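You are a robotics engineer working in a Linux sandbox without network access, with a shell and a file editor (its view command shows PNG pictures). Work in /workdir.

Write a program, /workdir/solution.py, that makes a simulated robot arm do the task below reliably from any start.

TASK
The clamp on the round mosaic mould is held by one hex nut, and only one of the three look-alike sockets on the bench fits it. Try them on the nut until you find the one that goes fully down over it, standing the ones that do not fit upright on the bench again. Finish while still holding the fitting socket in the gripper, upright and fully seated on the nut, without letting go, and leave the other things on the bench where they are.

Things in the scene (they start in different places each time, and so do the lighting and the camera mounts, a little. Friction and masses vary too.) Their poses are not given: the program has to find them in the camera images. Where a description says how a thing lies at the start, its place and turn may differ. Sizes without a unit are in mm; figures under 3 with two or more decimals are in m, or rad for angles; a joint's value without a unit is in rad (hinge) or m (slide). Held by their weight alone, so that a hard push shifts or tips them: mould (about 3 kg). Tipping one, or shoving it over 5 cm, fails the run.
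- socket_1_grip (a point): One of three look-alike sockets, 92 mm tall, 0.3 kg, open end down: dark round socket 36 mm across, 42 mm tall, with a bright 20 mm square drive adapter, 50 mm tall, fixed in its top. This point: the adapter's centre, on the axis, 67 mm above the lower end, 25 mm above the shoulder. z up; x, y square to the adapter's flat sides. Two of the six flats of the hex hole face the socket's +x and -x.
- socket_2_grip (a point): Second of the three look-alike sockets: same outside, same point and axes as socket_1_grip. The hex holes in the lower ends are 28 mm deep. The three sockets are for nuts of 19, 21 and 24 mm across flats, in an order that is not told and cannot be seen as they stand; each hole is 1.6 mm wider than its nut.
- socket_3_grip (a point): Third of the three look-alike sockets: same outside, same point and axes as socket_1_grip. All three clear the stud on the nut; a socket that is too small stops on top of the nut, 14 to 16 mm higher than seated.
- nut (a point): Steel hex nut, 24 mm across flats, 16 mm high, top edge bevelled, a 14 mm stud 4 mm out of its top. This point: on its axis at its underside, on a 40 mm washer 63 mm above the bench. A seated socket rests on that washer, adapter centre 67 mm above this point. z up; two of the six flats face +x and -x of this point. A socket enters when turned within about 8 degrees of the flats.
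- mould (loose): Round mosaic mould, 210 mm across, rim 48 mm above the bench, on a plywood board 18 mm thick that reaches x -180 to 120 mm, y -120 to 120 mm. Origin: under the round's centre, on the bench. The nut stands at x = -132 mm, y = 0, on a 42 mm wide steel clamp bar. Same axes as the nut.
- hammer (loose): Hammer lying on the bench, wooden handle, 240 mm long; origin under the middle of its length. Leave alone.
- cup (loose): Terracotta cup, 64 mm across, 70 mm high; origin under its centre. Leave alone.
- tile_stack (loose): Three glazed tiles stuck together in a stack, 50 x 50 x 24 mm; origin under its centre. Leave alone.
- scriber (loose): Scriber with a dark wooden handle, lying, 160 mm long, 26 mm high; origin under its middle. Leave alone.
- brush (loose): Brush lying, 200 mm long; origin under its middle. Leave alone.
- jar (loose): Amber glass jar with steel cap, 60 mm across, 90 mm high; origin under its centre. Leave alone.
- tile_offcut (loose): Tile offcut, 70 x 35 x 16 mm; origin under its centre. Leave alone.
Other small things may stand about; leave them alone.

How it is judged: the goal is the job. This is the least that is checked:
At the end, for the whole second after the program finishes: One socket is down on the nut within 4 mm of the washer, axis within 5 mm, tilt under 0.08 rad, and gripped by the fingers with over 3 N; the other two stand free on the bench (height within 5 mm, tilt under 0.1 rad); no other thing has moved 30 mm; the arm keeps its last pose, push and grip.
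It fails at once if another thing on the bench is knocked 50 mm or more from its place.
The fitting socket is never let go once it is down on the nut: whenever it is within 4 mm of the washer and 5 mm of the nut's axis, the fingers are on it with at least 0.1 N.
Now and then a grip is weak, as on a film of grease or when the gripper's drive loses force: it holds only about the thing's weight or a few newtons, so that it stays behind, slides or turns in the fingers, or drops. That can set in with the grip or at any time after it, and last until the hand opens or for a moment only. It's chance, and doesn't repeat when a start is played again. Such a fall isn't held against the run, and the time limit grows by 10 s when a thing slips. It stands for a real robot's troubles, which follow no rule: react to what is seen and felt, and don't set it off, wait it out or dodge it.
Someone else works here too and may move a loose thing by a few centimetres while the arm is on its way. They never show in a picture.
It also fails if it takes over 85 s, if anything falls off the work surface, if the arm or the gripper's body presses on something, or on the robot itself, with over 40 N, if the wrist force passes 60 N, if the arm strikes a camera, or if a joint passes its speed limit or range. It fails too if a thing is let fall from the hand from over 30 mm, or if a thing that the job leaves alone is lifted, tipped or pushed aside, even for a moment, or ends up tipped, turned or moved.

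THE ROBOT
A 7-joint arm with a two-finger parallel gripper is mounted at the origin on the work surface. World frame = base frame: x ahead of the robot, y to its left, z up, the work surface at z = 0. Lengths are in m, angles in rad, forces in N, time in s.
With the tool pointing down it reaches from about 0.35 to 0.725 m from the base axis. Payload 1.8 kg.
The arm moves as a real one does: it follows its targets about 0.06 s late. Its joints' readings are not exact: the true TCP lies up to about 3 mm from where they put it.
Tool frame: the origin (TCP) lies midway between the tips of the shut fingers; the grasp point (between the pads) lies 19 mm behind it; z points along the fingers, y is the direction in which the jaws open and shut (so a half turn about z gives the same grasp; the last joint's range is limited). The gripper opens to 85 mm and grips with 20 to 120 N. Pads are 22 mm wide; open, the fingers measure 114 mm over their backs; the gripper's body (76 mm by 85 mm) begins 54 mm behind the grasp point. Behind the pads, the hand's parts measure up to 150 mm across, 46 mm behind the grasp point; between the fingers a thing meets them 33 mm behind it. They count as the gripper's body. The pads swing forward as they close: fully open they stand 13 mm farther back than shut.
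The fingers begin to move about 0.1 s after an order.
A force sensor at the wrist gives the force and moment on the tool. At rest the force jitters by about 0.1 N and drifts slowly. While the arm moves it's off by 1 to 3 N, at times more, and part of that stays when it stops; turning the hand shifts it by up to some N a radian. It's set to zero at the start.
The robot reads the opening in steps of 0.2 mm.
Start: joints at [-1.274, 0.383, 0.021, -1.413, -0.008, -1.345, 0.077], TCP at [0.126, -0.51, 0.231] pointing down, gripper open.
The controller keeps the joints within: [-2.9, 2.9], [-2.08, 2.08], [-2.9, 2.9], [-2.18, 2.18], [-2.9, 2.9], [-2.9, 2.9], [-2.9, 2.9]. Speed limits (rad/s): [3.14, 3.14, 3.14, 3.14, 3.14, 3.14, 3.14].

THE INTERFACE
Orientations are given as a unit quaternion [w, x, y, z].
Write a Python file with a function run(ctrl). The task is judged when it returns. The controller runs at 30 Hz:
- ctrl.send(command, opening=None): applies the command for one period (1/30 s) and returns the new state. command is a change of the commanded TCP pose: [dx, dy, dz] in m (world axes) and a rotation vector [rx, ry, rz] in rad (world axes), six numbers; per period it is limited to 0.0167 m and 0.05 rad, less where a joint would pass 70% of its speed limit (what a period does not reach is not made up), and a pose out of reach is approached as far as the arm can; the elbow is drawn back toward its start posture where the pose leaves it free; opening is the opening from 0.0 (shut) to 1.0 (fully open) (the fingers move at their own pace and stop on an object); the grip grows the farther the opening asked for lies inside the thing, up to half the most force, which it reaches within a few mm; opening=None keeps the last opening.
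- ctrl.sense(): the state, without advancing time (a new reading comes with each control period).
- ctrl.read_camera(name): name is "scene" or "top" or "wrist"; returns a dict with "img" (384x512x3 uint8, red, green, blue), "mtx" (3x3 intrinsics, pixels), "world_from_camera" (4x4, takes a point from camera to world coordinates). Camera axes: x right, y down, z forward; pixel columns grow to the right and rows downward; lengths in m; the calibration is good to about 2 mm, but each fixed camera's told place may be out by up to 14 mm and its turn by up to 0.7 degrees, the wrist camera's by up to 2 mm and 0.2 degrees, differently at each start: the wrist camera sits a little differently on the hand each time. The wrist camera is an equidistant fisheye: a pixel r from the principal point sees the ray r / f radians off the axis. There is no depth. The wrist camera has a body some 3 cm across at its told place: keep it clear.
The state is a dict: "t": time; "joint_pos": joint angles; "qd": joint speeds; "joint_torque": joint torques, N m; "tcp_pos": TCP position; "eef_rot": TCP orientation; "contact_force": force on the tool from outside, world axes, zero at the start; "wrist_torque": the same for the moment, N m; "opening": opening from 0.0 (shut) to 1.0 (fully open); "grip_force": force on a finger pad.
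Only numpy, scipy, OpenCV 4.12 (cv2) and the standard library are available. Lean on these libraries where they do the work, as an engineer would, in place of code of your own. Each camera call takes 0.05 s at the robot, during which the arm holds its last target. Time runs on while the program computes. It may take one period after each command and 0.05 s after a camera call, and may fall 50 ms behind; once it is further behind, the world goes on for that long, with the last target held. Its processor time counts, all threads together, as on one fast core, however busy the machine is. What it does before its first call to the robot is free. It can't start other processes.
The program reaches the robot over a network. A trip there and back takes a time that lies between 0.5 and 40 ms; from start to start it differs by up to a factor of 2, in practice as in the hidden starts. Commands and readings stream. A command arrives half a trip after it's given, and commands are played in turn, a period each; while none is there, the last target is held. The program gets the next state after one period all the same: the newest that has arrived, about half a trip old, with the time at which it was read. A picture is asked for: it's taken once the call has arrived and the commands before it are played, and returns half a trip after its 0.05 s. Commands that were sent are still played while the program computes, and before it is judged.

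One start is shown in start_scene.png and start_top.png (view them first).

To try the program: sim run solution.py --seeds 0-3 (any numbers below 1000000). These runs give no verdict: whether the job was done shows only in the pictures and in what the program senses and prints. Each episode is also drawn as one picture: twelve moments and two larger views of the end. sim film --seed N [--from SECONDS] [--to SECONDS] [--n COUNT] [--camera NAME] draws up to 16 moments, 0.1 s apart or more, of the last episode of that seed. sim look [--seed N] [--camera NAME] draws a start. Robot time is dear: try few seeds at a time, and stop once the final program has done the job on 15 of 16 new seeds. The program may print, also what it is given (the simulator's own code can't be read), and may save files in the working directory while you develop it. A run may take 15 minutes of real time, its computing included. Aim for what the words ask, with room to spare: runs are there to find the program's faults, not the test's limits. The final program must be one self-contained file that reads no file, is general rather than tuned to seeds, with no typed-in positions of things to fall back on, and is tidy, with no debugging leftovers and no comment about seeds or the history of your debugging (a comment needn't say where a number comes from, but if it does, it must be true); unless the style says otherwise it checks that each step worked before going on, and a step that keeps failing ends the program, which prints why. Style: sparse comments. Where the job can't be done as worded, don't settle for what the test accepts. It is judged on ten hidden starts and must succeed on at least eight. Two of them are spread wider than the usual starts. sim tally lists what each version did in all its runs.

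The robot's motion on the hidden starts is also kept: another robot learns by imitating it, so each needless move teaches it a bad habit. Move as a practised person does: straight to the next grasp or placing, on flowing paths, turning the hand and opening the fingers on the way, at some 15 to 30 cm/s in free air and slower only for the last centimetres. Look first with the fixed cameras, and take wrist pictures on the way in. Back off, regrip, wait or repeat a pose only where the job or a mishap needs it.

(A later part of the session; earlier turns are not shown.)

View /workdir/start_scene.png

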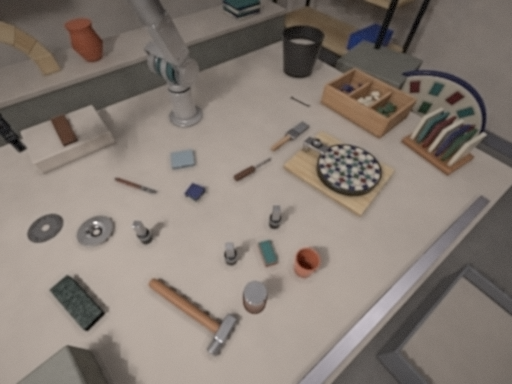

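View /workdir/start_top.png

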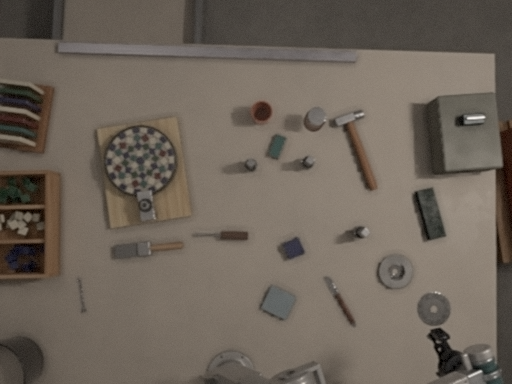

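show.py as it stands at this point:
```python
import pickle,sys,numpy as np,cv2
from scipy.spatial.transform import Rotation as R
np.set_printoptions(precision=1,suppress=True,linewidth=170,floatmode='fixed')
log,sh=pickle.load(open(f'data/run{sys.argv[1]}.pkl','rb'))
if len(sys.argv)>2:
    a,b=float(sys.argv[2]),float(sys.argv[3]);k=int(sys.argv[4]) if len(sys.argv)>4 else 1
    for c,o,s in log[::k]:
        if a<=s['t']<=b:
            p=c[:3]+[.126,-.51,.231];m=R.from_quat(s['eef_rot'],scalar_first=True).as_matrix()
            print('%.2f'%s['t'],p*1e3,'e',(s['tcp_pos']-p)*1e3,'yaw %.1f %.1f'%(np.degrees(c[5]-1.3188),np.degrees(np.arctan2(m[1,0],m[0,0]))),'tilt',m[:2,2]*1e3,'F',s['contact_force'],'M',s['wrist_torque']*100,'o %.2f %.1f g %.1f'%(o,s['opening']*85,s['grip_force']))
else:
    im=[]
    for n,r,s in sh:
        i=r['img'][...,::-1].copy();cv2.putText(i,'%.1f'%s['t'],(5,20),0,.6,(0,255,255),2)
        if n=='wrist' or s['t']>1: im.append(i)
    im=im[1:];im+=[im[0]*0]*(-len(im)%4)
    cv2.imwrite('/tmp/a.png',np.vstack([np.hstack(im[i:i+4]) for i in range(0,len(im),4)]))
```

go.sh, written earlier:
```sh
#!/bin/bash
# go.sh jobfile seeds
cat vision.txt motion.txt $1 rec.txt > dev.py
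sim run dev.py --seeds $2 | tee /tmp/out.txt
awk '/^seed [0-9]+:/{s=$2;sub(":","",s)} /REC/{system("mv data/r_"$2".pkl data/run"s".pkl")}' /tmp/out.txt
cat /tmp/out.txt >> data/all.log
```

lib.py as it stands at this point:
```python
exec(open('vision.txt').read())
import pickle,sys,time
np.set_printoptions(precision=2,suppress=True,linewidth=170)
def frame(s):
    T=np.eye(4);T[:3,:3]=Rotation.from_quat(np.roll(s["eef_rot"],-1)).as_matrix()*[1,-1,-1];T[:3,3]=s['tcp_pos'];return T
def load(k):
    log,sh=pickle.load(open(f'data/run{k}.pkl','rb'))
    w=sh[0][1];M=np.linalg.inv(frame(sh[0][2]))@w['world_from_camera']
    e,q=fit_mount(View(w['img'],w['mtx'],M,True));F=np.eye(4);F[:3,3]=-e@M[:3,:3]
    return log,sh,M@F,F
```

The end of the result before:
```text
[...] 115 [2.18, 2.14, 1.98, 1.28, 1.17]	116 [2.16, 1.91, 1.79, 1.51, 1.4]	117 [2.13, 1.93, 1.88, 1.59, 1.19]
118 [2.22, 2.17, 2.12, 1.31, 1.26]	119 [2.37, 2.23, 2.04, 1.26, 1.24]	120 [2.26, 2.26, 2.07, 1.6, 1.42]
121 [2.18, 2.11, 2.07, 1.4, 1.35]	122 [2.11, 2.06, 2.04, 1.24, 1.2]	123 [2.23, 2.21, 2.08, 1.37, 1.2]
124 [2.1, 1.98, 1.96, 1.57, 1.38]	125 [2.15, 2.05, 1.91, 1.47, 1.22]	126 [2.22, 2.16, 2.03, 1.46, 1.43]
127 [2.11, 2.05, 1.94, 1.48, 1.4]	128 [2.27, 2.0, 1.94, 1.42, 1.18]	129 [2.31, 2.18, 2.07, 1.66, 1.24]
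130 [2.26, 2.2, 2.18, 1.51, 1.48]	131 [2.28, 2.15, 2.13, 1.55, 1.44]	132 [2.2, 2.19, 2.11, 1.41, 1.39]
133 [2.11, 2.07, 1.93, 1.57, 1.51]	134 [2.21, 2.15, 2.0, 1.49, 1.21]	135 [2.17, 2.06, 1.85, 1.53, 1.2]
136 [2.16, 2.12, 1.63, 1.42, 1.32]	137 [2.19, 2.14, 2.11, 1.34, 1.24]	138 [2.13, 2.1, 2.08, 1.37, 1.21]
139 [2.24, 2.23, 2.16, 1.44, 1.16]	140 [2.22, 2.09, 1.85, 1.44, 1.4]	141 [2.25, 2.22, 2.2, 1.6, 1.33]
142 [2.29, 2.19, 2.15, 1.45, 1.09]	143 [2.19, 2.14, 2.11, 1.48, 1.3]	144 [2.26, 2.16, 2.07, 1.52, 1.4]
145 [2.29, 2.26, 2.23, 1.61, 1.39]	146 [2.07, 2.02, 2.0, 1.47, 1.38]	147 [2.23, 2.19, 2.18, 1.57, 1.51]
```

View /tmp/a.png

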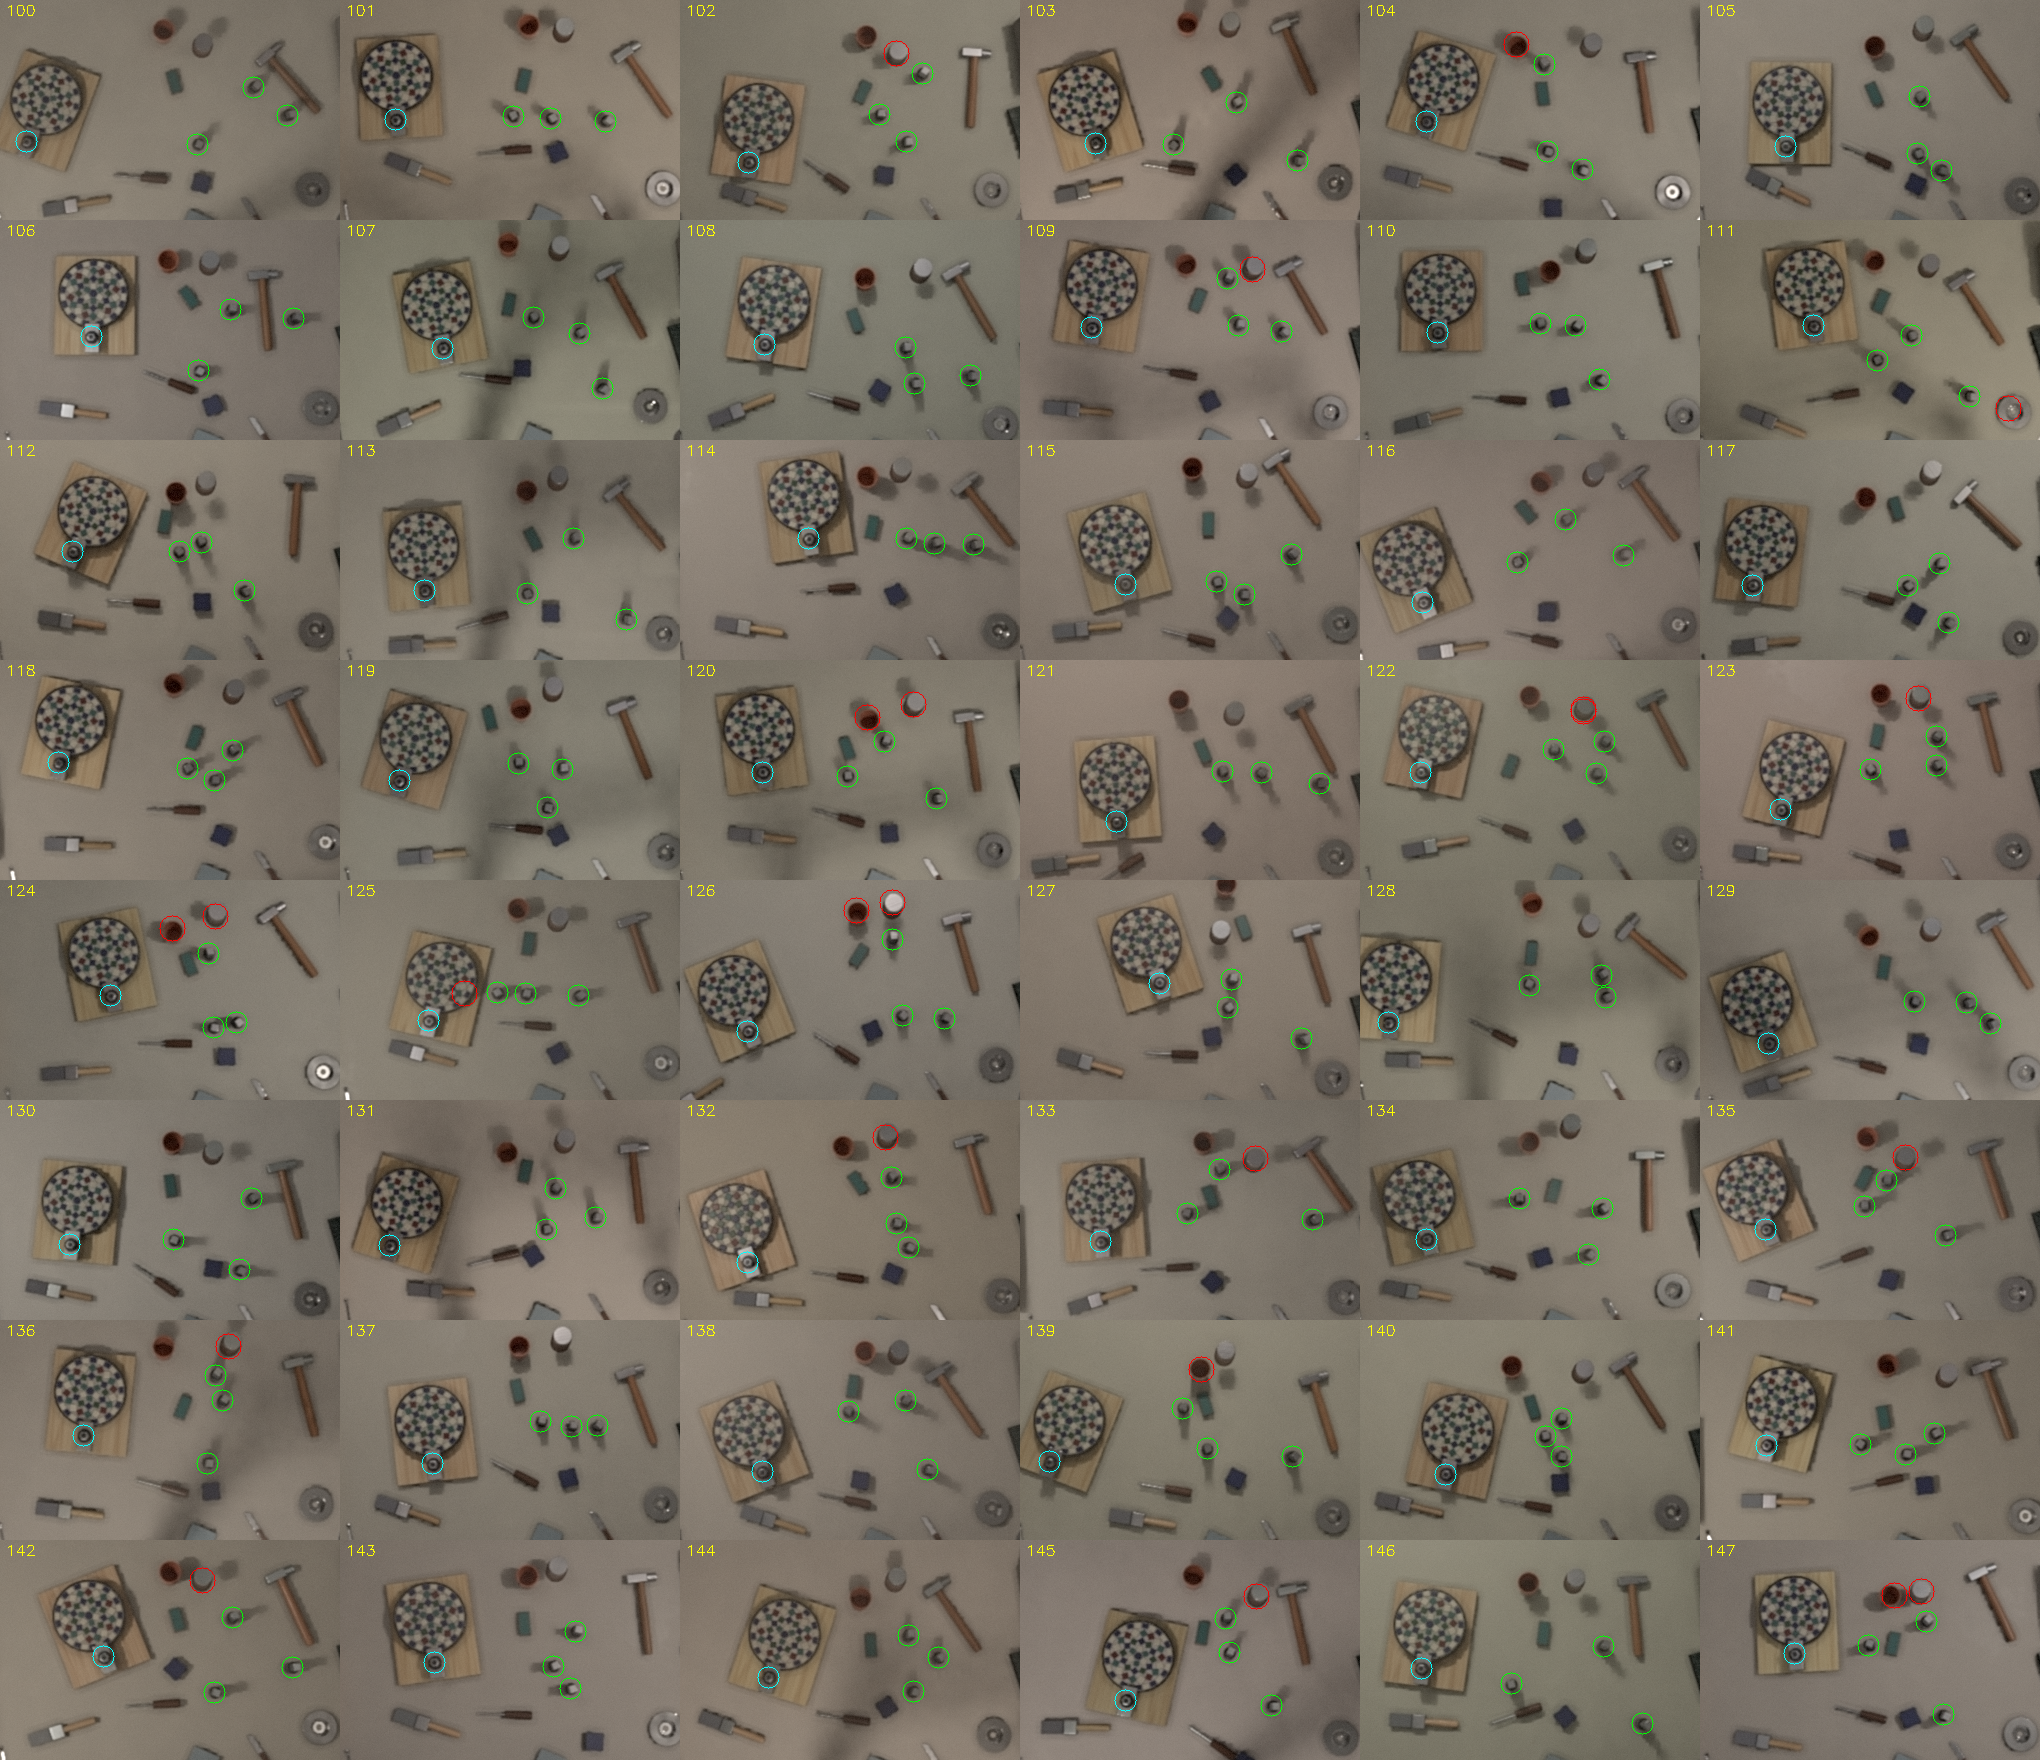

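```bash
cd /workdir; python - <<'E'
s=open('vision.txt').read()
s=s.replace("red > 1.5 * green","red > 1.3 * green").replace("pots.append((centre, r))","pots.append((centre, r, h))").replace("as (pose, radius) pairs","as (pose, radius, height)")
open('vision.txt','w').write(s)
s=open('job.txt').read()
s=s.replace('''    def __init__(self, pose, radius=0.0):
        self.pose, self.radius = pose, radius''','''    def __init__(self, pose, radius=0.0, height=0.0):
        self.pose, self.radius, self.height = pose, radius, height''')
s=s.replace('''        if first:
            self.carry_over(shift)
        return any(''','''        if first:
            self.carry_over(shift)
        for pot in self.pots:
            if apart(pot.pose, socket.pose) < 0.12:
                pose, score = match(view, circle(pot.radius, pot.height, 32), pot.pose, grid(0.036, 0.0012))
                if score > 0.5:
                    pot.pose, pot.seen = pose, True
        return any(''')
open('job.txt','w').write(s)
E
./go.sh job.txt 109,120,135,136,140,125 | grep -v drawn
```

```text
seed 109: ran (35.48 s, 0.12 s of it while the program computed)
  peaks (forces smoothed over 0.04 s; joint_speed as a share of its limit): {'wrist_N': 7.86, 'joint_speed': 0.41}
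  printed:
      9.9 s  this socket does not go down over the nut
     22.7 s  this socket does not go down over the nut
     34.2 s  seated 16.4 mm down over the nut, gripped with 63 N
    REC 4474974
seed 120: ran (34.42 s, 0.21 s of it while the program computed)
  peaks (forces smoothed over 0.04 s; joint_speed as a share of its limit): {'wrist_N': 14.34, 'joint_speed': 0.43}
  printed:
      9.1 s  this socket does not go down over the nut
     20.4 s  the socket stops at an odd height
     33.1 s  seated 16.1 mm down over the nut, gripped with 64 N
    REC 1267626
seed 135: ran (10.19 s, 0.17 s of it while the program computed)
  peaks (forces smoothed over 0.04 s; joint_speed as a share of its limit): {'wrist_N': 6.03, 'joint_speed': 0.19}
  printed:
      8.9 s  seated 16.1 mm down over the nut, gripped with 63 N
    REC 7521077
seed 136: ran (21.28 s, 0.16 s of it while the program computed)
  peaks (forces smoothed over 0.04 s; joint_speed as a share of its limit): {'wrist_N': 11.73, 'joint_speed': 0.3}; upsets: ['socket_1 was moved 29 mm at 2.0 s']
  printed:
      9.1 s  this socket does not go down over the nut
     20.0 s  seated 16.2 mm down over the nut, gripped with 63 N
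    REC 872586
seed 140: ran (27.87 s, 0.31 s of it while the program computed)
  peaks (forces smoothed over 0.04 s; joint_speed as a share of its limit): {'wrist_N': 8.53, 'joint_speed': 0.5}; upsets: ['socket_1 was moved 17 mm at 2.3 s']
  printed:
      9.4 s  this socket does not go down over the nut
     15.8 s  the grip has gone weak
     26.6 s  seated 16.2 mm down over the nut, gripped with 63 N
    REC 6211610
seed 125: ran (33.41 s, 0.24 s of it while the program computed)
  peaks (forces smoothed over 0.04 s; joint_speed as a share of its limit): {'wrist_N': 14.4, 'joint_speed': 0.91}; upsets: ['socket_1 was moved 32 mm at 2.3 s']
  printed:
     10.9 s  this socket does not go down over the nut
     21.4 s  this socket does not go down over the nut
     32.1 s  seated 16.2 mm down over the nut, gripped with 64 N
    REC 3817906
6 run
```

```bash
cd /workdir; python - <<'E'
exec(open('lib.py').read())
for k in (125,140,5,12):
    log,sh=pickle.load(open(f'data/run{k}.pkl','rb'))
    q=np.array([s['qd'] for c,o,s in log]);i,j=np.unravel_index(np.abs(q).argmax(),q.shape);print(k,log[i][2]['t'],j,q[i],[round(s['t'],2) for n,w,s in sh][:8])
E
python show.py 125 2.4 5 2; echo; python show.py 120 18.3 21 3; echo; python show.py 140 15.5 22 3
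```

```text
125 16.8667 6 [ 0.    0.   -0.01  0.01  0.03  0.01 -1.3 ] [0.06, 0.12, 0.17, 3.08, 4.77, 8.09, 10.95, 15.11]
140 25.825 6 [ 0.17  0.04 -0.22  0.03  0.09  0.02  1.13] [0.06, 0.12, 0.18, 2.96, 3.62, 6.55, 9.51, 13.41]
5 8.7 6 [-0.07  0.02  0.15 -0.06 -0.14  0.04 -1.48] [0.06, 0.12, 0.17, 2.88, 6.52, 9.63]
12 33.45 6 [ 0.19  0.04 -0.26  0.04  0.13  0.02  1.24] [0.06, 0.12, 0.18, 3.12, 3.75, 6.81, 9.64, 13.84]
2.46 [ 415.4 -130.2  159.4] e [-13.9  -9.5   3.1] yaw 5.1 2.1 tilt [-5.3  1.3] F [-2.3  0.4 -1.1] M [ 3.3  2.2 -0.7] o 0.50 42.6 g 0.0
2.52 [ 426.5 -115.6  156.7] e [-14.2 -10.6   3.1] yaw 8.2 5.1 tilt [-5.5  0.2] F [-2.1  0.5 -0.1] M [0.2 0.7 2.5] o 0.50 42.6 g 0.0
2.59 [ 437.6 -101.1  153.9] e [-14.8 -11.9   3.1] yaw 11.3 8.0 tilt [-5.9 -0.3] F [-2.1 -0.3 -0.1] M [2.1 2.6 1.1] o 0.50 42.6 g 0.0
2.66 [448.4 -86.9 151.2] e [-15.1 -13.6   3.0] yaw 14.3 11.0 tilt [-6.4 -2.2] F [-2.1 -0.6 -0.4] M [ 0.2  1.7 -1.0] o 0.50 42.6 g 0.0
2.73 [458.6 -73.5 148.7] e [-14.4 -13.6   2.9] yaw 17.2 13.8 tilt [-5.8 -1.8] F [-2.0 -0.0 -0.7] M [1.6 0.9 2.2] o 0.50 42.6 g 0.0
2.79 [467.7 -61.5 146.5] e [-13.0 -12.4   2.7] yaw 19.7 16.6 tilt [-4.5 -1.7] F [-2.4  2.0  0.1] M [ 2.1  2.6 -0.8] o 0.50 42.6 g 0.0
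2.86 [475.6 -51.2 144.5] e [-10.4  -9.9   2.4] yaw 21.9 19.3 tilt [-0.5 -1.9] F [-2.3  0.7 -1.0] M [2.9 1.9 0.8] o 0.50 42.6 g 0.0
2.92 [482.0 -42.8 142.9] e [-8.2 -6.0  2.1] yaw 23.7 21.6 tilt [1.4 0.3] F [-1.1  0.1 -1.0] M [3.6 0.7 0.9] o 0.50 42.6 g 0.0
2.99 [486.9 -36.4 141.7] e [-6.4 -1.9  1.9] yaw 25.1 23.6 tilt [1.5 1.9] F [-1.5 -0.3 -0.4] M [ 4.6  1.6 -1.5] o 0.50 42.6 g 0.0
3.17 [490.3 -31.9 140.9] e [-2.5  0.5  1.1] yaw 26.0 25.4 tilt [ 0.8 -0.6] F [-2.2  0.6 -0.0] M [1.5 1.9 0.3] o 0.50 42.6 g 0.0
3.24 [492.5 -29.1 140.3] e [-4.5 -7.0  1.2] yaw 26.3 25.1 tilt [-3.4 -6.7] F [-2.1 -0.6  0.4] M [-4.8  1.9  1.0] o 0.50 42.6 g 0.0
3.31 [493.9 -27.4 140.1] e [ -3.9 -10.6   0.7] yaw 25.8 25.1 tilt [ -4.2 -12.4] F [-1.6 -2.9 -0.4] M [-19.2  -1.4   1.2] o 0.50 42.6 g 0.0
3.38 [494.8 -26.5 140.0] e [-2.1 -3.9  0.2] yaw 24.3 24.3 tilt [-0.5  1.3] F [-2.8  1.0 -0.8] M [ 8.2  2.1 -0.4] o 0.50 42.6 g 0.0
3.44 [495.8 -25.7 140.0] e [-0.9 -1.0  0.3] yaw 21.8 23.3 tilt [ 1.6 -2.4] F [-2.3 -0.8 -0.3] M [-3.8  2.2 -0.5] o 0.50 42.6 g 0.0
3.51 [497.1 -24.6 140.0] e [-1.0  2.0  0.3] yaw 18.4 20.9 tilt [1.2 1.5] F [-2.1  0.2 -0.3] M [2.5 3.0 0.8] o 0.50 42.6 g 0.0
3.58 [498.6 -23.3 140.0] e [-1.3  2.2  0.3] yaw 14.2 17.5 tilt [0.9 1.7] F [-2.1  1.2 -0.4] M [2.8 4.3 1.4] o 0.50 42.6 g 0.0
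3.64 [500.4 -21.8 140.0] e [-1.6  1.1  0.3] yaw 9.6 13.2 tilt [0.9 0.5] F [-2.7 -0.1  0.3] M [1.8 2.2 1.3] o 0.50 42.6 g 0.0
3.71 [502.3 -20.3 140.0] e [-2.0 -0.8  0.2] yaw 4.7 8.3 tilt [ 0.6 -1.0] F [-1.6  0.1 -1.0] M [1.0 1.3 0.0] o 0.50 42.6 g 0.0
3.77 [504.2 -18.7 140.0] e [-2.3 -2.3  0.3] yaw -0.3 3.2 tilt [-0.1 -1.8] F [-2.1  1.0 -0.6] M [0.9 3.5 1.1] o 0.50 42.6 g 0.0
3.84 [506.0 -17.1 140.0] e [-2.3 -3.3  0.2] yaw -5.2 -2.0 tilt [-0.2 -1.6] F [-1.7  0.6 -1.1] M [0.7 1.7 0.4] o 0.50 42.6 g 0.0
3.91 [507.9 -15.6 140.0] e [-2.3 -4.1  0.2] yaw -10.1 -7.1 tilt [-0.2 -2.0] F [-2.4  0.2  0.4] M [-0.4  2.2  0.1] o 0.50 42.6 g 0.0
3.98 [509.8 -14.0 140.0] e [-2.3 -3.8  0.3] yaw -15.0 -12.2 tilt [-0.3 -1.6] F [-2.0  1.4  0.1] M [2.5 2.5 0.9] o 0.50 42.6 g 0.0
4.04 [511.6 -12.5 140.0] e [-2.3 -2.8  0.2] yaw -19.9 -17.0 tilt [-0.7 -1.4] F [-1.7  0.5 -0.8] M [-1.7  0.9  1.7] o 0.50 42.6 g 0.0
4.11 [513.5 -10.9 140.0] e [-1.9 -0.2  0.1] yaw -24.8 -21.7 tilt [-0.7  0.6] F [-1.8  0.4  0.1] M [-1.2  2.0  0.5] o 0.50 42.6 g 0.0
4.17 [515.4  -9.4 140.0] e [-1.6  2.6  0.0] yaw -29.8 -26.4 tilt [0.3 2.8] F [-1.5  0.8  0.1] M [1.3 1.8 0.9] o 0.50 42.6 g 0.0
4.24 [517.3  -7.8 140.0] e [-1.4  4.7  0.0] yaw -34.7 -31.1 tilt [0.8 5.3] F [-1.4  1.9  0.1] M [ 7.9 -0.5  0.5] o 0.50 42.6 g 0.0
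4.31 [519.1  -6.3 140.0] e [-1.4  3.7 -0.0] yaw -39.6 -36.0 tilt [0.7 2.1] F [-0.5 -0.0 -0.5] M [ 0.2  1.2 -1.4] o 0.50 42.6 g 0.0
4.38 [520.9  -4.8 139.8] e [-1.3  3.0  0.3] yaw -44.2 -41.0 tilt [0.8 2.2] F [-0.6  0.4  0.2] M [0.2 0.7 0.3] o 0.50 42.6 g 0.0
4.44 [522.5  -3.5 138.6] e [-1.1  2.6  1.0] yaw -48.4 -45.6 tilt [0.9 1.8] F [-0.5  0.1 -0.6] M [-2.6  0.3 -0.3] o 0.50 42.6 g 0.0
4.51 [523.8  -2.4 135.9] e [-1.1  3.0  2.4] yaw -51.8 -49.6 tilt [0.3 2.1] F [-0.8  0.2  0.5] M [ 2.7 -0.2  0.7] o 0.50 42.6 g 0.0
4.58 [524.7  -1.6 131.4] e [-0.9  3.5  4.0] yaw -54.3 -52.8 tilt [-0.2  1.9] F [-0.9 -0.1  1.2] M [ 0.4 -2.1  0.2] o 0.50 42.6 g 0.0
4.64 [525.3  -1.1 124.9] e [-0.4  4.7  6.2] yaw -55.9 -55.1 tilt [-0.5  2.7] F [-1.0  0.3 -0.1] M [-0.2  0.3 -0.5] o 0.50 42.6 g 0.0
4.71 [525.6  -0.8 116.9] e [1.2 5.1 8.9] yaw -56.7 -56.5 tilt [1.8 2.7] F [-0.2 -0.1  1.2] M [ 1.2 -0.8  0.9] o 0.50 42.6 g 0.0
4.83 [525.8  -0.8 107.8] e [1.0 3.6 8.9] yaw -57.0 -57.3 tilt [1.4 0.7] F [-1.4  1.1  2.9] M [2.8 3.4 1.1] o 0.50 42.6 g 0.0
4.90 [525.9  -0.8  98.3] e [1.6 2.2 9.6] yaw -57.3 -57.8 tilt [4.0 1.4] F [-0.2  1.3  0.0] M [0.7 0.7 0.2] o 0.50 42.6 g 0.0
4.97 [526.1  -0.9  88.7] e [1.2 0.6 9.2] yaw -57.7 -58.2 tilt [2.8 0.5] F [ 0.3  0.3 -0.1] M [-2.7  0.5  0.3] o 0.50 42.6 g 0.0

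18.32 [545.4 197.1 136.6] e [-0.4  3.5  3.0] yaw 36.5 36.1 tilt [0.9 3.7] F [-1.3  0.0 -4.0] M [ 8.3  3.5 -1.6] o 0.10 19.3 g 61.2
18.42 [545.4 197.1 133.5] e [2.7 1.0 4.6] yaw 36.5 36.1 tilt [ 8.1 -1.1] F [-0.6 -0.9 -2.9] M [-7.6 -3.6 -1.3] o 0.10 19.3 g 61.2
18.52 [545.4 197.1 131.0] e [2.5 0.1 3.0] yaw 36.5 35.8 tilt [5.8 2.3] F [-0.4 -0.5 -4.2] M [2.4 3.3 1.3] o 0.10 19.3 g 61.2
18.62 [545.4 197.1 129.0] e [ 0.8 -1.4  2.4] yaw 36.5 35.8 tilt [ 1.1 -2.0] F [-1.5 -1.1 -3.4] M [-6.8  9.9 -0.6] o 0.10 19.3 g 61.2
18.72 [545.4 197.1 127.6] e [-0.0  0.3  1.3] yaw 36.5 35.9 tilt [-0.3  1.0] F [-0.8 -0.6 -3.0] M [ 1.7  3.8 -0.2] o 0.10 19.3 g 61.2
18.82 [545.4 197.1 126.1] e [-0.3  0.9  1.7] yaw 36.5 36.0 tilt [-0.1  0.7] F [-1.1 -0.2 -3.0] M [ 2.6  4.6 -0.9] o 0.10 19.3 g 61.2
18.92 [545.4 197.1 124.1] e [-0.2  1.0  1.9] yaw 36.5 36.0 tilt [ 0.8 -0.7] F [-0.8 -0.9 -1.0] M [-3.6  2.6 -0.2] o 0.10 19.3 g 61.4
19.02 [545.4 197.1 123.7] e [-0.1  1.2  2.0] yaw 36.5 36.1 tilt [ 2.0 -1.3] F [-1.9 -0.4  2.4] M [-11.4  30.8  -2.8] o 0.10 19.3 g 61.7
19.12 [545.4 197.1 123.7] e [-0.1  1.3  1.9] yaw 36.5 36.2 tilt [ 2.7 -2.0] F [-1.8 -1.3  3.5] M [-20.3  35.6  -2.6] o 0.10 19.3 g 62.0
19.22 [545.3 197.2 123.7] e [-0.1  1.2  1.8] yaw 36.2 36.0 tilt [ 2.7 -1.3] F [-1.9 -1.0  5.0] M [-18.7  39.1  -3.6] o 0.10 19.3 g 62.1
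19.32 [545.3 197.2 124.0] e [0.1 0.9 1.5] yaw 34.6 35.2 tilt [2.5 0.4] F [-1.5 -0.4  6.2] M [-2.9 31.5 -1.8] o 0.10 19.3 g 62.2
19.42 [545.2 197.3 124.4] e [0.3 0.5 0.9] yaw 31.1 33.0 tilt [3.7 0.9] F [-0.3 -0.5  7.1] M [ 8.3  5.8 -2.8] o 0.10 19.3 g 62.3
19.52 [545.1 197.5 124.9] e [ 0.5 -0.1  0.2] yaw 26.0 29.5 tilt [4.8 0.2] F [-0.4  0.2  6.0] M [2.6 7.1 0.5] o 0.10 19.3 g 62.0
19.62 [545.0 197.7 124.3] e [-1.0 -1.7 -2.1] yaw 19.9 23.8 tilt [-1.9  0.4] F [-0.6 -0.7 -1.8] M [ 0.1 -3.2  7.3] o 0.10 19.3 g 60.4
19.72 [544.8 197.8 123.4] e [-0.9 -1.7 -2.0] yaw 14.0 17.7 tilt [-2.5  2.5] F [-1.3  0.4  1.2] M [20.4  5.8 17.3] o 0.10 19.3 g 59.6
19.82 [544.5 197.7 123.1] e [-0.8 -0.9 -2.1] yaw 9.3 12.7 tilt [ 0.2 -4.4] F [0.0 0.3 0.1] M [-21.6 -10.2  18.7] o 0.10 19.3 g 59.3
19.92 [544.3 197.5 122.8] e [-0.6 -0.7 -2.1] yaw 6.5 8.5 tilt [ 0.1 -0.4] F [-0.1 -0.1  0.9] M [ 7.3 -3.3 13.8] o 0.10 19.3 g 59.7
20.02 [544.1 197.4 122.5] e [-0.5 -0.4 -1.9] yaw 5.5 6.3 tilt [ 1.0 -1.3] F [-0.1 -0.6  0.4] M [ -3.2 -13.1  12.7] o 0.10 19.3 g 59.9
20.12 [543.9 197.3 122.2] e [-0.4 -0.3 -1.6] yaw 5.3 5.3 tilt [ 0.8 -0.5] F [ 0.4 -0.2 -0.4] M [  1.9 -19.0  11.7] o 0.10 19.3 g 60.0
20.22 [543.8 197.2 121.8] e [-0.3 -0.2 -1.2] yaw 5.3 5.0 tilt [ 0.6 -1.0] F [-0.1 -0.2  0.1] M [  3.2 -17.1  10.4] o 0.10 19.3 g 60.0
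20.32 [543.8 197.2 121.4] e [-0.1 -0.0 -0.9] yaw 5.3 5.0 tilt [ 0.2 -1.8] F [-0.1 -0.6  1.7] M [-0.3 -8.1 11.2] o 0.10 19.3 g 60.0
20.48 [543.8 197.2 121.4] e [-0.0 -0.0 -0.9] yaw 5.3 4.9 tilt [-0.8 -2.1] F [-0.5 -0.4  3.8] M [-0.1 -0.4  9.6] o 0.10 19.3 g 60.7
20.58 [543.8 197.2 122.0] e [-0.1 -0.1 -1.5] yaw 5.3 4.8 tilt [-1.1 -1.8] F [-0.3 -0.9  0.9] M [-10.2  -5.8  10.9] o 0.10 19.3 g 60.5
20.68 [543.8 197.2 124.4] e [-0.1 -0.1 -3.7] yaw 5.3 4.7 tilt [-2.2  0.3] F [ 1.4 -0.0 -4.9] M [ -1.3 -42.0  10.7] o 0.10 19.3 g 59.9
20.78 [543.8 197.2 128.6] e [-0.4 -0.5 -7.6] yaw 5.3 4.2 tilt [-5.2  4.8] F [  5.8   1.0 -15.4] M [  41.2 -133.9   -2.4] o 0.10 19.3 g 59.9
20.88 [543.8 197.2 134.2] e [-2.6 -0.8 -6.3] yaw 5.3 3.8 tilt [-10.1   0.8] F [-0.5 -1.0 -2.6] M [ 2.0  0.8 -0.6] o 0.10 19.3 g 61.2
20.98 [543.8 197.2 140.0] e [-2.7 -0.1 -5.1] yaw 5.3 4.1 tilt [-8.1  0.4] F [-0.4 -0.5 -3.9] M [ 3.4  0.1 -0.5] o 0.10 19.3 g 61.2

15.51 [ 473.3 -150.4   87.8] e [ -4.7   2.7 -17.0] yaw -7.0 -7.7 tilt [-12.2   4.8] F [ 1.7 -1.6 -4.2] M [-0.6 -1.0  2.9] o 0.10 19.3 g 61.4
15.61 [ 473.2 -149.8  112.9] e [ -2.6   1.3 -18.1] yaw -7.0 -7.7 tilt [-6.1  3.2] F [ 2.0 -2.0 -3.0] M [ 1.0 -5.5  4.0] o 0.10 19.3 g 61.3
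15.71 [ 472.5 -146.8  136.1] e [ -2.2  -1.5 -16.2] yaw -6.7 -7.8 tilt [-5.0  2.5] F [ 2.1 -2.3 -3.6] M [ 3.2 -0.9  3.5] o 0.10 19.3 g 60.3
15.81 [ 471.1 -139.5  152.6] e [ -1.8  -6.2 -11.5] yaw -6.1 -7.5 tilt [-4.3 -1.1] F [ 1.9 -2.9 -1.3] M [-7.5 -1.4  4.4] o 0.10 19.7 g 24.5
15.91 [ 469.6 -132.4  161.5] e [-1.7 -3.9 -7.6] yaw -5.5 -6.8 tilt [-3.5  2.7] F [ 1.1 -1.8 -2.2] M [-0.8 -1.9  4.3] o 0.10 19.3 g 64.9
16.01 [ 469.6 -132.5  169.2] e [-2.7  6.1 -6.5] yaw -5.5 -5.9 tilt [-8.1  8.3] F [ 1.6  0.4 -2.0] M [ 9.8 10.3  6.5] o 0.10 19.3 g 65.0
16.11 [ 471.0 -139.3  175.2] e [-1.7  9.0 -4.4] yaw -6.1 -6.1 tilt [-4.7  4.1] F [ 1.7 -0.7 -1.7] M [13.0 -4.3  3.7] o 0.10 19.3 g 65.0
16.21 [ 472.4 -146.5  179.6] e [-1.0  5.6 -1.4] yaw -6.7 -6.8 tilt [ 0.6 -1.0] F [ 0.5 -1.7 -1.5] M [ 4.2 -1.7  3.5] o 0.10 19.3 g 65.0
16.31 [ 473.1 -150.0  181.7] e [-0.6 -0.8  1.1] yaw -7.0 -7.5 tilt [ 3.9 -5.9] F [ 1.1 -2.0 -2.0] M [-4.3 -1.1  3.7] o 0.10 19.3 g 65.0
16.41 [ 473.2 -150.4  181.4] e [-0.1 -2.5  2.1] yaw -7.0 -7.8 tilt [ 5.0 -4.0] F [ 1.3 -2.1 -1.9] M [-4.7  0.6  3.8] o 0.10 19.3 g 65.0
16.51 [ 473.2 -150.4  179.5] e [-0.7  0.5  2.9] yaw -7.0 -7.6 tilt [-0.3  0.6] F [ 1.3 -1.5 -2.5] M [0.7 1.6 4.0] o 0.10 19.3 g 65.0
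16.61 [ 473.2 -150.4  175.6] e [2.6 2.0 4.9] yaw -7.0 -7.5 tilt [7.1 1.7] F [ 1.5 -1.1 -1.9] M [ 8.5 -3.0  6.3] o 0.10 19.3 g 65.0
16.71 [ 473.2 -150.4  169.8] e [2.0 1.0 5.4] yaw -7.0 -7.4 tilt [ 5.1 -1.1] F [ 1.2 -1.5 -2.4] M [0.4 2.0 4.3] o 0.10 19.3 g 65.1
16.81 [ 473.2 -150.4  162.5] e [-0.4  0.4  5.3] yaw -7.0 -7.6 tilt [-1.2  0.7] F [ 0.6 -1.1 -2.4] M [3.5 9.0 4.1] o 0.10 19.3 g 65.1
16.91 [ 473.2 -150.4  154.6] e [-0.6 -0.5  5.1] yaw -7.0 -7.6 tilt [-1.0 -0.7] F [ 1.8 -2.3 -2.8] M [-1.5  1.0  4.4] o 0.10 19.3 g 65.1
17.01 [ 473.2 -150.4  146.7] e [-0.7 -0.6  4.8] yaw -7.0 -7.7 tilt [-1.0 -0.1] F [ 1.7 -1.7 -3.0] M [1.3 1.0 4.2] o 0.10 19.3 g 65.1
17.11 [ 473.2 -150.4  138.8] e [-0.6 -0.4  4.7] yaw -7.0 -7.7 tilt [-0.8 -0.4] F [ 1.4 -2.3 -2.2] M [1.5 0.6 4.3] o 0.10 19.3 g 65.1
17.21 [ 473.2 -150.4  130.8] e [-0.5 -0.3  4.7] yaw -7.0 -7.6 tilt [-0.6 -0.7] F [ 1.7 -2.1 -2.3] M [ 2.1 -0.1  3.4] o 0.10 19.3 g 65.1
17.31 [ 473.2 -150.4  122.9] e [-0.4 -0.2  4.6] yaw -7.0 -7.6 tilt [-0.5 -0.8] F [ 1.2 -1.5 -1.8] M [ 0.9 -0.5  4.7] o 0.10 19.3 g 65.1
17.41 [ 473.2 -150.4  114.9] e [-0.3  0.1  4.6] yaw -7.0 -7.6 tilt [-0.3 -0.4] F [ 1.2 -1.0 -2.9] M [2.5 0.5 4.2] o 0.10 19.3 g 65.1
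17.51 [ 473.2 -150.4  107.0] e [-0.3  0.1  4.6] yaw -7.0 -7.6 tilt [-0.2 -0.5] F [ 1.1 -1.3 -2.5] M [1.0 1.1 2.8] o 0.10 19.3 g 65.1
17.61 [ 473.2 -150.4   99.2] e [-0.3  0.2  4.5] yaw -7.0 -7.6 tilt [-0.2 -0.3] F [ 1.5 -1.7 -3.3] M [0.6 0.1 5.1] o 0.10 19.3 g 65.1
17.71 [ 473.2 -150.4   92.3] e [-0.3  0.2  3.8] yaw -7.0 -7.6 tilt [-0.3 -0.2] F [ 1.5 -1.9 -3.2] M [ 1.6 -0.3  5.3] o 0.10 19.3 g 65.1
17.81 [ 473.2 -150.4   87.2] e [-0.4  0.3  2.8] yaw -7.0 -7.6 tilt [-0.5 -0.1] F [ 1.3 -1.4 -2.5] M [1.0 0.6 4.0] o 0.10 19.3 g 65.1
17.91 [ 473.2 -150.4   84.0] e [-0.4  0.3  1.7] yaw -7.0 -7.6 tilt [-0.4 -0.1] F [ 1.3 -1.4 -2.5] M [0.6 1.2 3.8] o 0.10 19.3 g 65.1
18.01 [ 473.2 -150.4   80.9] e [-0.2  0.2  2.2] yaw -7.0 -7.6 tilt [ 0.1 -0.4] F [ 1.4 -1.6 -2.2] M [2.4 0.4 3.2] o 0.10 19.3 g 65.1
18.11 [ 473.2 -150.4   78.1] e [-0.2  0.2  1.8] yaw -7.0 -7.6 tilt [ 0.2 -0.2] F [ 1.3 -1.9 -2.6] M [1.6 0.8 5.5] o 0.10 19.3 g 65.1
18.21 [ 473.2 -150.4   75.6] e [-0.3  0.2  1.7] yaw -7.0 -7.6 tilt [ 0.0 -0.2] F [ 1.2 -1.6 -2.6] M [-0.5  0.7  3.9] o 0.10 19.3 g 65.1
18.31 [ 473.2 -150.4   73.1] e [-0.2  0.2  1.7] yaw -7.0 -7.6 tilt [ 0.1 -0.2] F [ 1.4 -2.0 -2.1] M [ 2.0 -0.5  3.5] o 0.10 19.3 g 65.1
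18.41 [ 473.2 -150.4   70.6] e [-0.3  0.3  1.7] yaw -7.0 -7.6 tilt [ 0.0 -0.1] F [ 1.4 -1.4 -2.0] M [1.3 0.2 5.4] o 0.10 19.3 g 65.1
18.51 [ 473.2 -150.4   68.1] e [-0.3  0.3  1.7] yaw -7.0 -7.5 tilt [ 0.0 -0.0] F [ 1.3 -1.1 -2.2] M [1.9 0.1 6.1] o 0.10 19.3 g 65.1
18.61 [ 473.2 -150.4   65.6] e [-0.3  0.3  1.6] yaw -7.0 -7.6 tilt [ 0.0 -0.0] F [ 0.8 -1.7 -2.1] M [2.0 1.3 5.9] o 0.10 19.3 g 65.1
18.71 [ 473.2 -150.4   63.1] e [-0.3  0.3  1.6] yaw -7.0 -7.6 tilt [0.0 0.0] F [ 1.0 -2.0 -2.8] M [ 1.3 -0.3  5.1] o 0.10 19.3 g 65.1
18.81 [ 473.2 -150.4   60.6] e [-0.3  0.3  1.6] yaw -7.0 -7.6 tilt [0.1 0.1] F [ 1.5 -1.2 -2.5] M [1.3 0.1 3.5] o 0.10 19.3 g 65.1
18.91 [ 473.2 -150.4   58.1] e [-0.3  0.3  1.6] yaw -7.0 -7.6 tilt [-0.0  0.1] F [ 1.6 -1.3 -2.2] M [2.4 1.2 3.7] o 0.10 19.3 g 65.1
19.01 [ 473.2 -150.4   55.6] e [-0.3  0.3  1.6] yaw -7.0 -7.6 tilt [0.0 0.0] F [ 1.6 -1.0 -2.0] M [1.2 0.7 4.2] o 0.10 19.3 g 65.1
19.11 [ 473.2 -150.4   53.1] e [-0.3  0.3  1.6] yaw -7.0 -7.6 tilt [-0.0  0.0] F [ 1.7 -1.1 -2.3] M [1.5 1.0 3.8] o 0.10 19.3 g 65.1
19.21 [ 473.2 -150.4   50.6] e [-0.3  0.3  1.6] yaw -7.0 -7.6 tilt [0.0 0.0] F [ 1.2 -1.2 -2.4] M [ 1.5 -0.5  5.5] o 0.10 19.3 g 65.1
19.31 [ 473.2 -150.4   48.1] e [-0.2  0.2  1.7] yaw -7.0 -7.6 tilt [-0.0 -0.1] F [ 1.3 -0.2  8.7] M [ 14.9 -11.4   3.4] o 0.10 19.3 g 67.0
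19.41 [ 473.2 -150.4   48.1] e [0.1 0.2 1.7] yaw -7.0 -7.4 tilt [ 0.3 -1.5] F [-0.4 -0.5  6.5] M [27.5 47.1  3.5] o 0.50 19.3 g 66.3
19.51 [ 473.2 -150.4   48.1] e [1.4 0.7 0.8] yaw -7.0 -7.0 tilt [ 4.3 -1.2] F [ 2.1 -1.5 -0.7] M [ 4.0 -1.6  4.2] o 0.50 26.3 g 0.0
19.61 [ 473.2 -150.4   48.7] e [ 1.3  0.8 -0.0] yaw -7.0 -7.1 tilt [ 4.1 -1.2] F [ 1.7 -1.5 -0.3] M [3.1 0.2 4.6] o 0.50 41.1 g 0.0
19.71 [ 473.2 -150.4   54.6] e [ 0.0  0.7 -5.8] yaw -7.0 -7.3 tilt [ 0.3 -0.7] F [ 2.6 -1.8 -1.2] M [-1.7 -8.0  4.4] o 0.50 42.6 g 0.0
19.81 [ 472.8 -150.4   69.0] e [ -4.8   1.7 -13.0] yaw -7.0 -7.5 tilt [-13.6   4.8] F [ 0.2 -1.2 -2.3] M [0.3 3.8 3.7] o 0.50 42.6 g 0.0
20.03 [ 469.8 -150.0   90.2] e [-0.7  0.5 -9.4] yaw -7.0 -7.7 tilt [-3.2  4.7] F [ 2.0 -0.3 -1.4] M [ 8.5 -1.6  5.0] o 0.50 42.6 g 0.0
20.13 [ 466.4 -149.5  112.5] e [ -2.3   0.1 -15.5] yaw -6.9 -7.7 tilt [-11.0   4.7] F [ 0.1 -0.7  0.5] M [2.0 9.5 4.2] o 0.50 42.6 g 0.0
20.23 [ 466.5 -149.4  129.6] e [ -3.2  -0.7 -10.6] yaw -6.8 -7.6 tilt [-6.8  2.2] F [ 0.4 -1.7  0.6] M [-2.0  3.5  3.7] o 0.50 42.6 g 0.0
20.33 [ 468.5 -149.6  136.8] e [-3.6 -0.3 -4.1] yaw -6.7 -7.4 tilt [-4.9  1.3] F [ 0.3 -2.9  0.6] M [-0.1  2.8  4.9] o 0.50 42.6 g 0.0
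20.43 [ 470.7 -149.8  133.9] e [-2.5  0.5  2.3] yaw -6.7 -7.3 tilt [-0.8  1.5] F [ 1.4 -1.4 -0.1] M [ 0.7 -2.5  5.0] o 0.50 42.6 g 0.0
20.53 [ 472.8 -150.0  124.9] e [-1.7  1.0  7.4] yaw -6.9 -7.3 tilt [1.1 0.7] F [ 0.2 -0.8  0.4] M [2.6 4.3 4.5] o 0.50 42.6 g 0.0
20.63 [ 474.3 -150.2  112.4] e [ 2.8  0.4 10.2] yaw -7.0 -7.4 tilt [10.5 -2.0] F [ 1.7 -2.2  0.8] M [ 2.9 -1.1  4.6] o 0.50 42.6 g 0.0
20.73 [ 474.5 -150.2   98.3] e [ 2.6  0.3 10.1] yaw -7.0 -7.4 tilt [ 7.3 -2.1] F [ 1.3 -1.1  0.5] M [ 2.4 -0.2  2.1] o 0.50 42.6 g 0.0
20.83 [ 474.5 -150.2   84.0] e [2.4 0.2 9.9] yaw -7.0 -7.4 tilt [ 5.8 -2.5] F [ 1.4 -2.2 -0.2] M [0.7 0.4 5.3] o 0.50 42.6 g 0.0
20.93 [ 474.5 -150.2   70.1] e [2.2 0.2 9.5] yaw -7.0 -7.5 tilt [ 5.1 -2.5] F [ 2.1 -1.2 -0.1] M [ 1.3 -0.2  5.2] o 0.50 42.6 g 0.0
21.03 [ 474.5 -150.2   58.6] e [2.1 0.3 7.8] yaw -7.0 -7.5 tilt [ 4.5 -2.2] F [ 1.2 -1.3 -0.0] M [1.0 0.1 4.3] o 0.50 42.6 g 0.0
21.13 [ 474.5 -150.2   51.1] e [1.4 0.5 5.0] yaw -7.0 -7.5 tilt [ 2.9 -1.4] F [ 0.9 -1.6  0.0] M [0.3 1.6 5.0] o 0.50 42.6 g 0.0
21.23 [ 474.5 -150.2   47.7] e [0.7 0.4 2.3] yaw -7.0 -7.5 tilt [ 1.6 -1.0] F [ 1.3 -1.7 -0.0] M [0.3 0.9 4.5] o 0.50 42.6 g 0.0
21.33 [ 474.5 -150.2   47.0] e [0.3 0.2 0.9] yaw -7.0 -7.5 tilt [ 1.1 -0.8] F [ 1.4 -1.1  0.1] M [3.0 0.8 1.4] o 0.10 42.6 g 0.0
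21.43 [ 474.5 -150.2   47.0] e [0.2 0.1 0.7] yaw -7.0 -7.6 tilt [ 1.1 -0.8] F [ 1.5 -1.3  0.0] M [1.0 1.4 4.2] o 0.10 30.6 g 0.0
21.53 [ 474.5 -150.2   47.0] e [ 0.0 -0.0  0.7] yaw -7.0 -7.6 tilt [ 0.9 -0.9] F [ 1.5 -1.0  2.8] M [-1.2 -1.9  3.5] o 0.10 19.3 g 61.9
21.63 [ 474.5 -150.2   47.1] e [-0.0 -0.0  0.6] yaw -7.0 -7.7 tilt [ 0.7 -0.6] F [ 1.4 -1.6  1.8] M [ 2.7 -3.8  2.5] o 0.10 19.3 g 62.1
21.73 [ 474.5 -150.2   50.3] e [-0.0 -0.1 -2.6] yaw -7.0 -7.7 tilt [ 0.7 -0.6] F [ 1.2 -1.3  2.5] M [ 7.3 -2.5  4.4] o 0.10 19.3 g 62.1
21.83 [ 474.5 -150.2   61.0] e [ -4.3   2.1 -11.3] yaw -7.0 -7.9 tilt [-10.5   6.6] F [ 1.3 -0.8 -4.1] M [ 7.7 -2.4  3.4] o 0.10 19.3 g 61.2
21.93 [ 474.5 -150.2   80.0] e [ -5.8   1.6 -16.3] yaw -7.0 -7.8 tilt [-14.9   6.0] F [ 1.6 -2.1 -3.0] M [-2.8 -0.8  4.7] o 0.10 19.3 g 61.2
```

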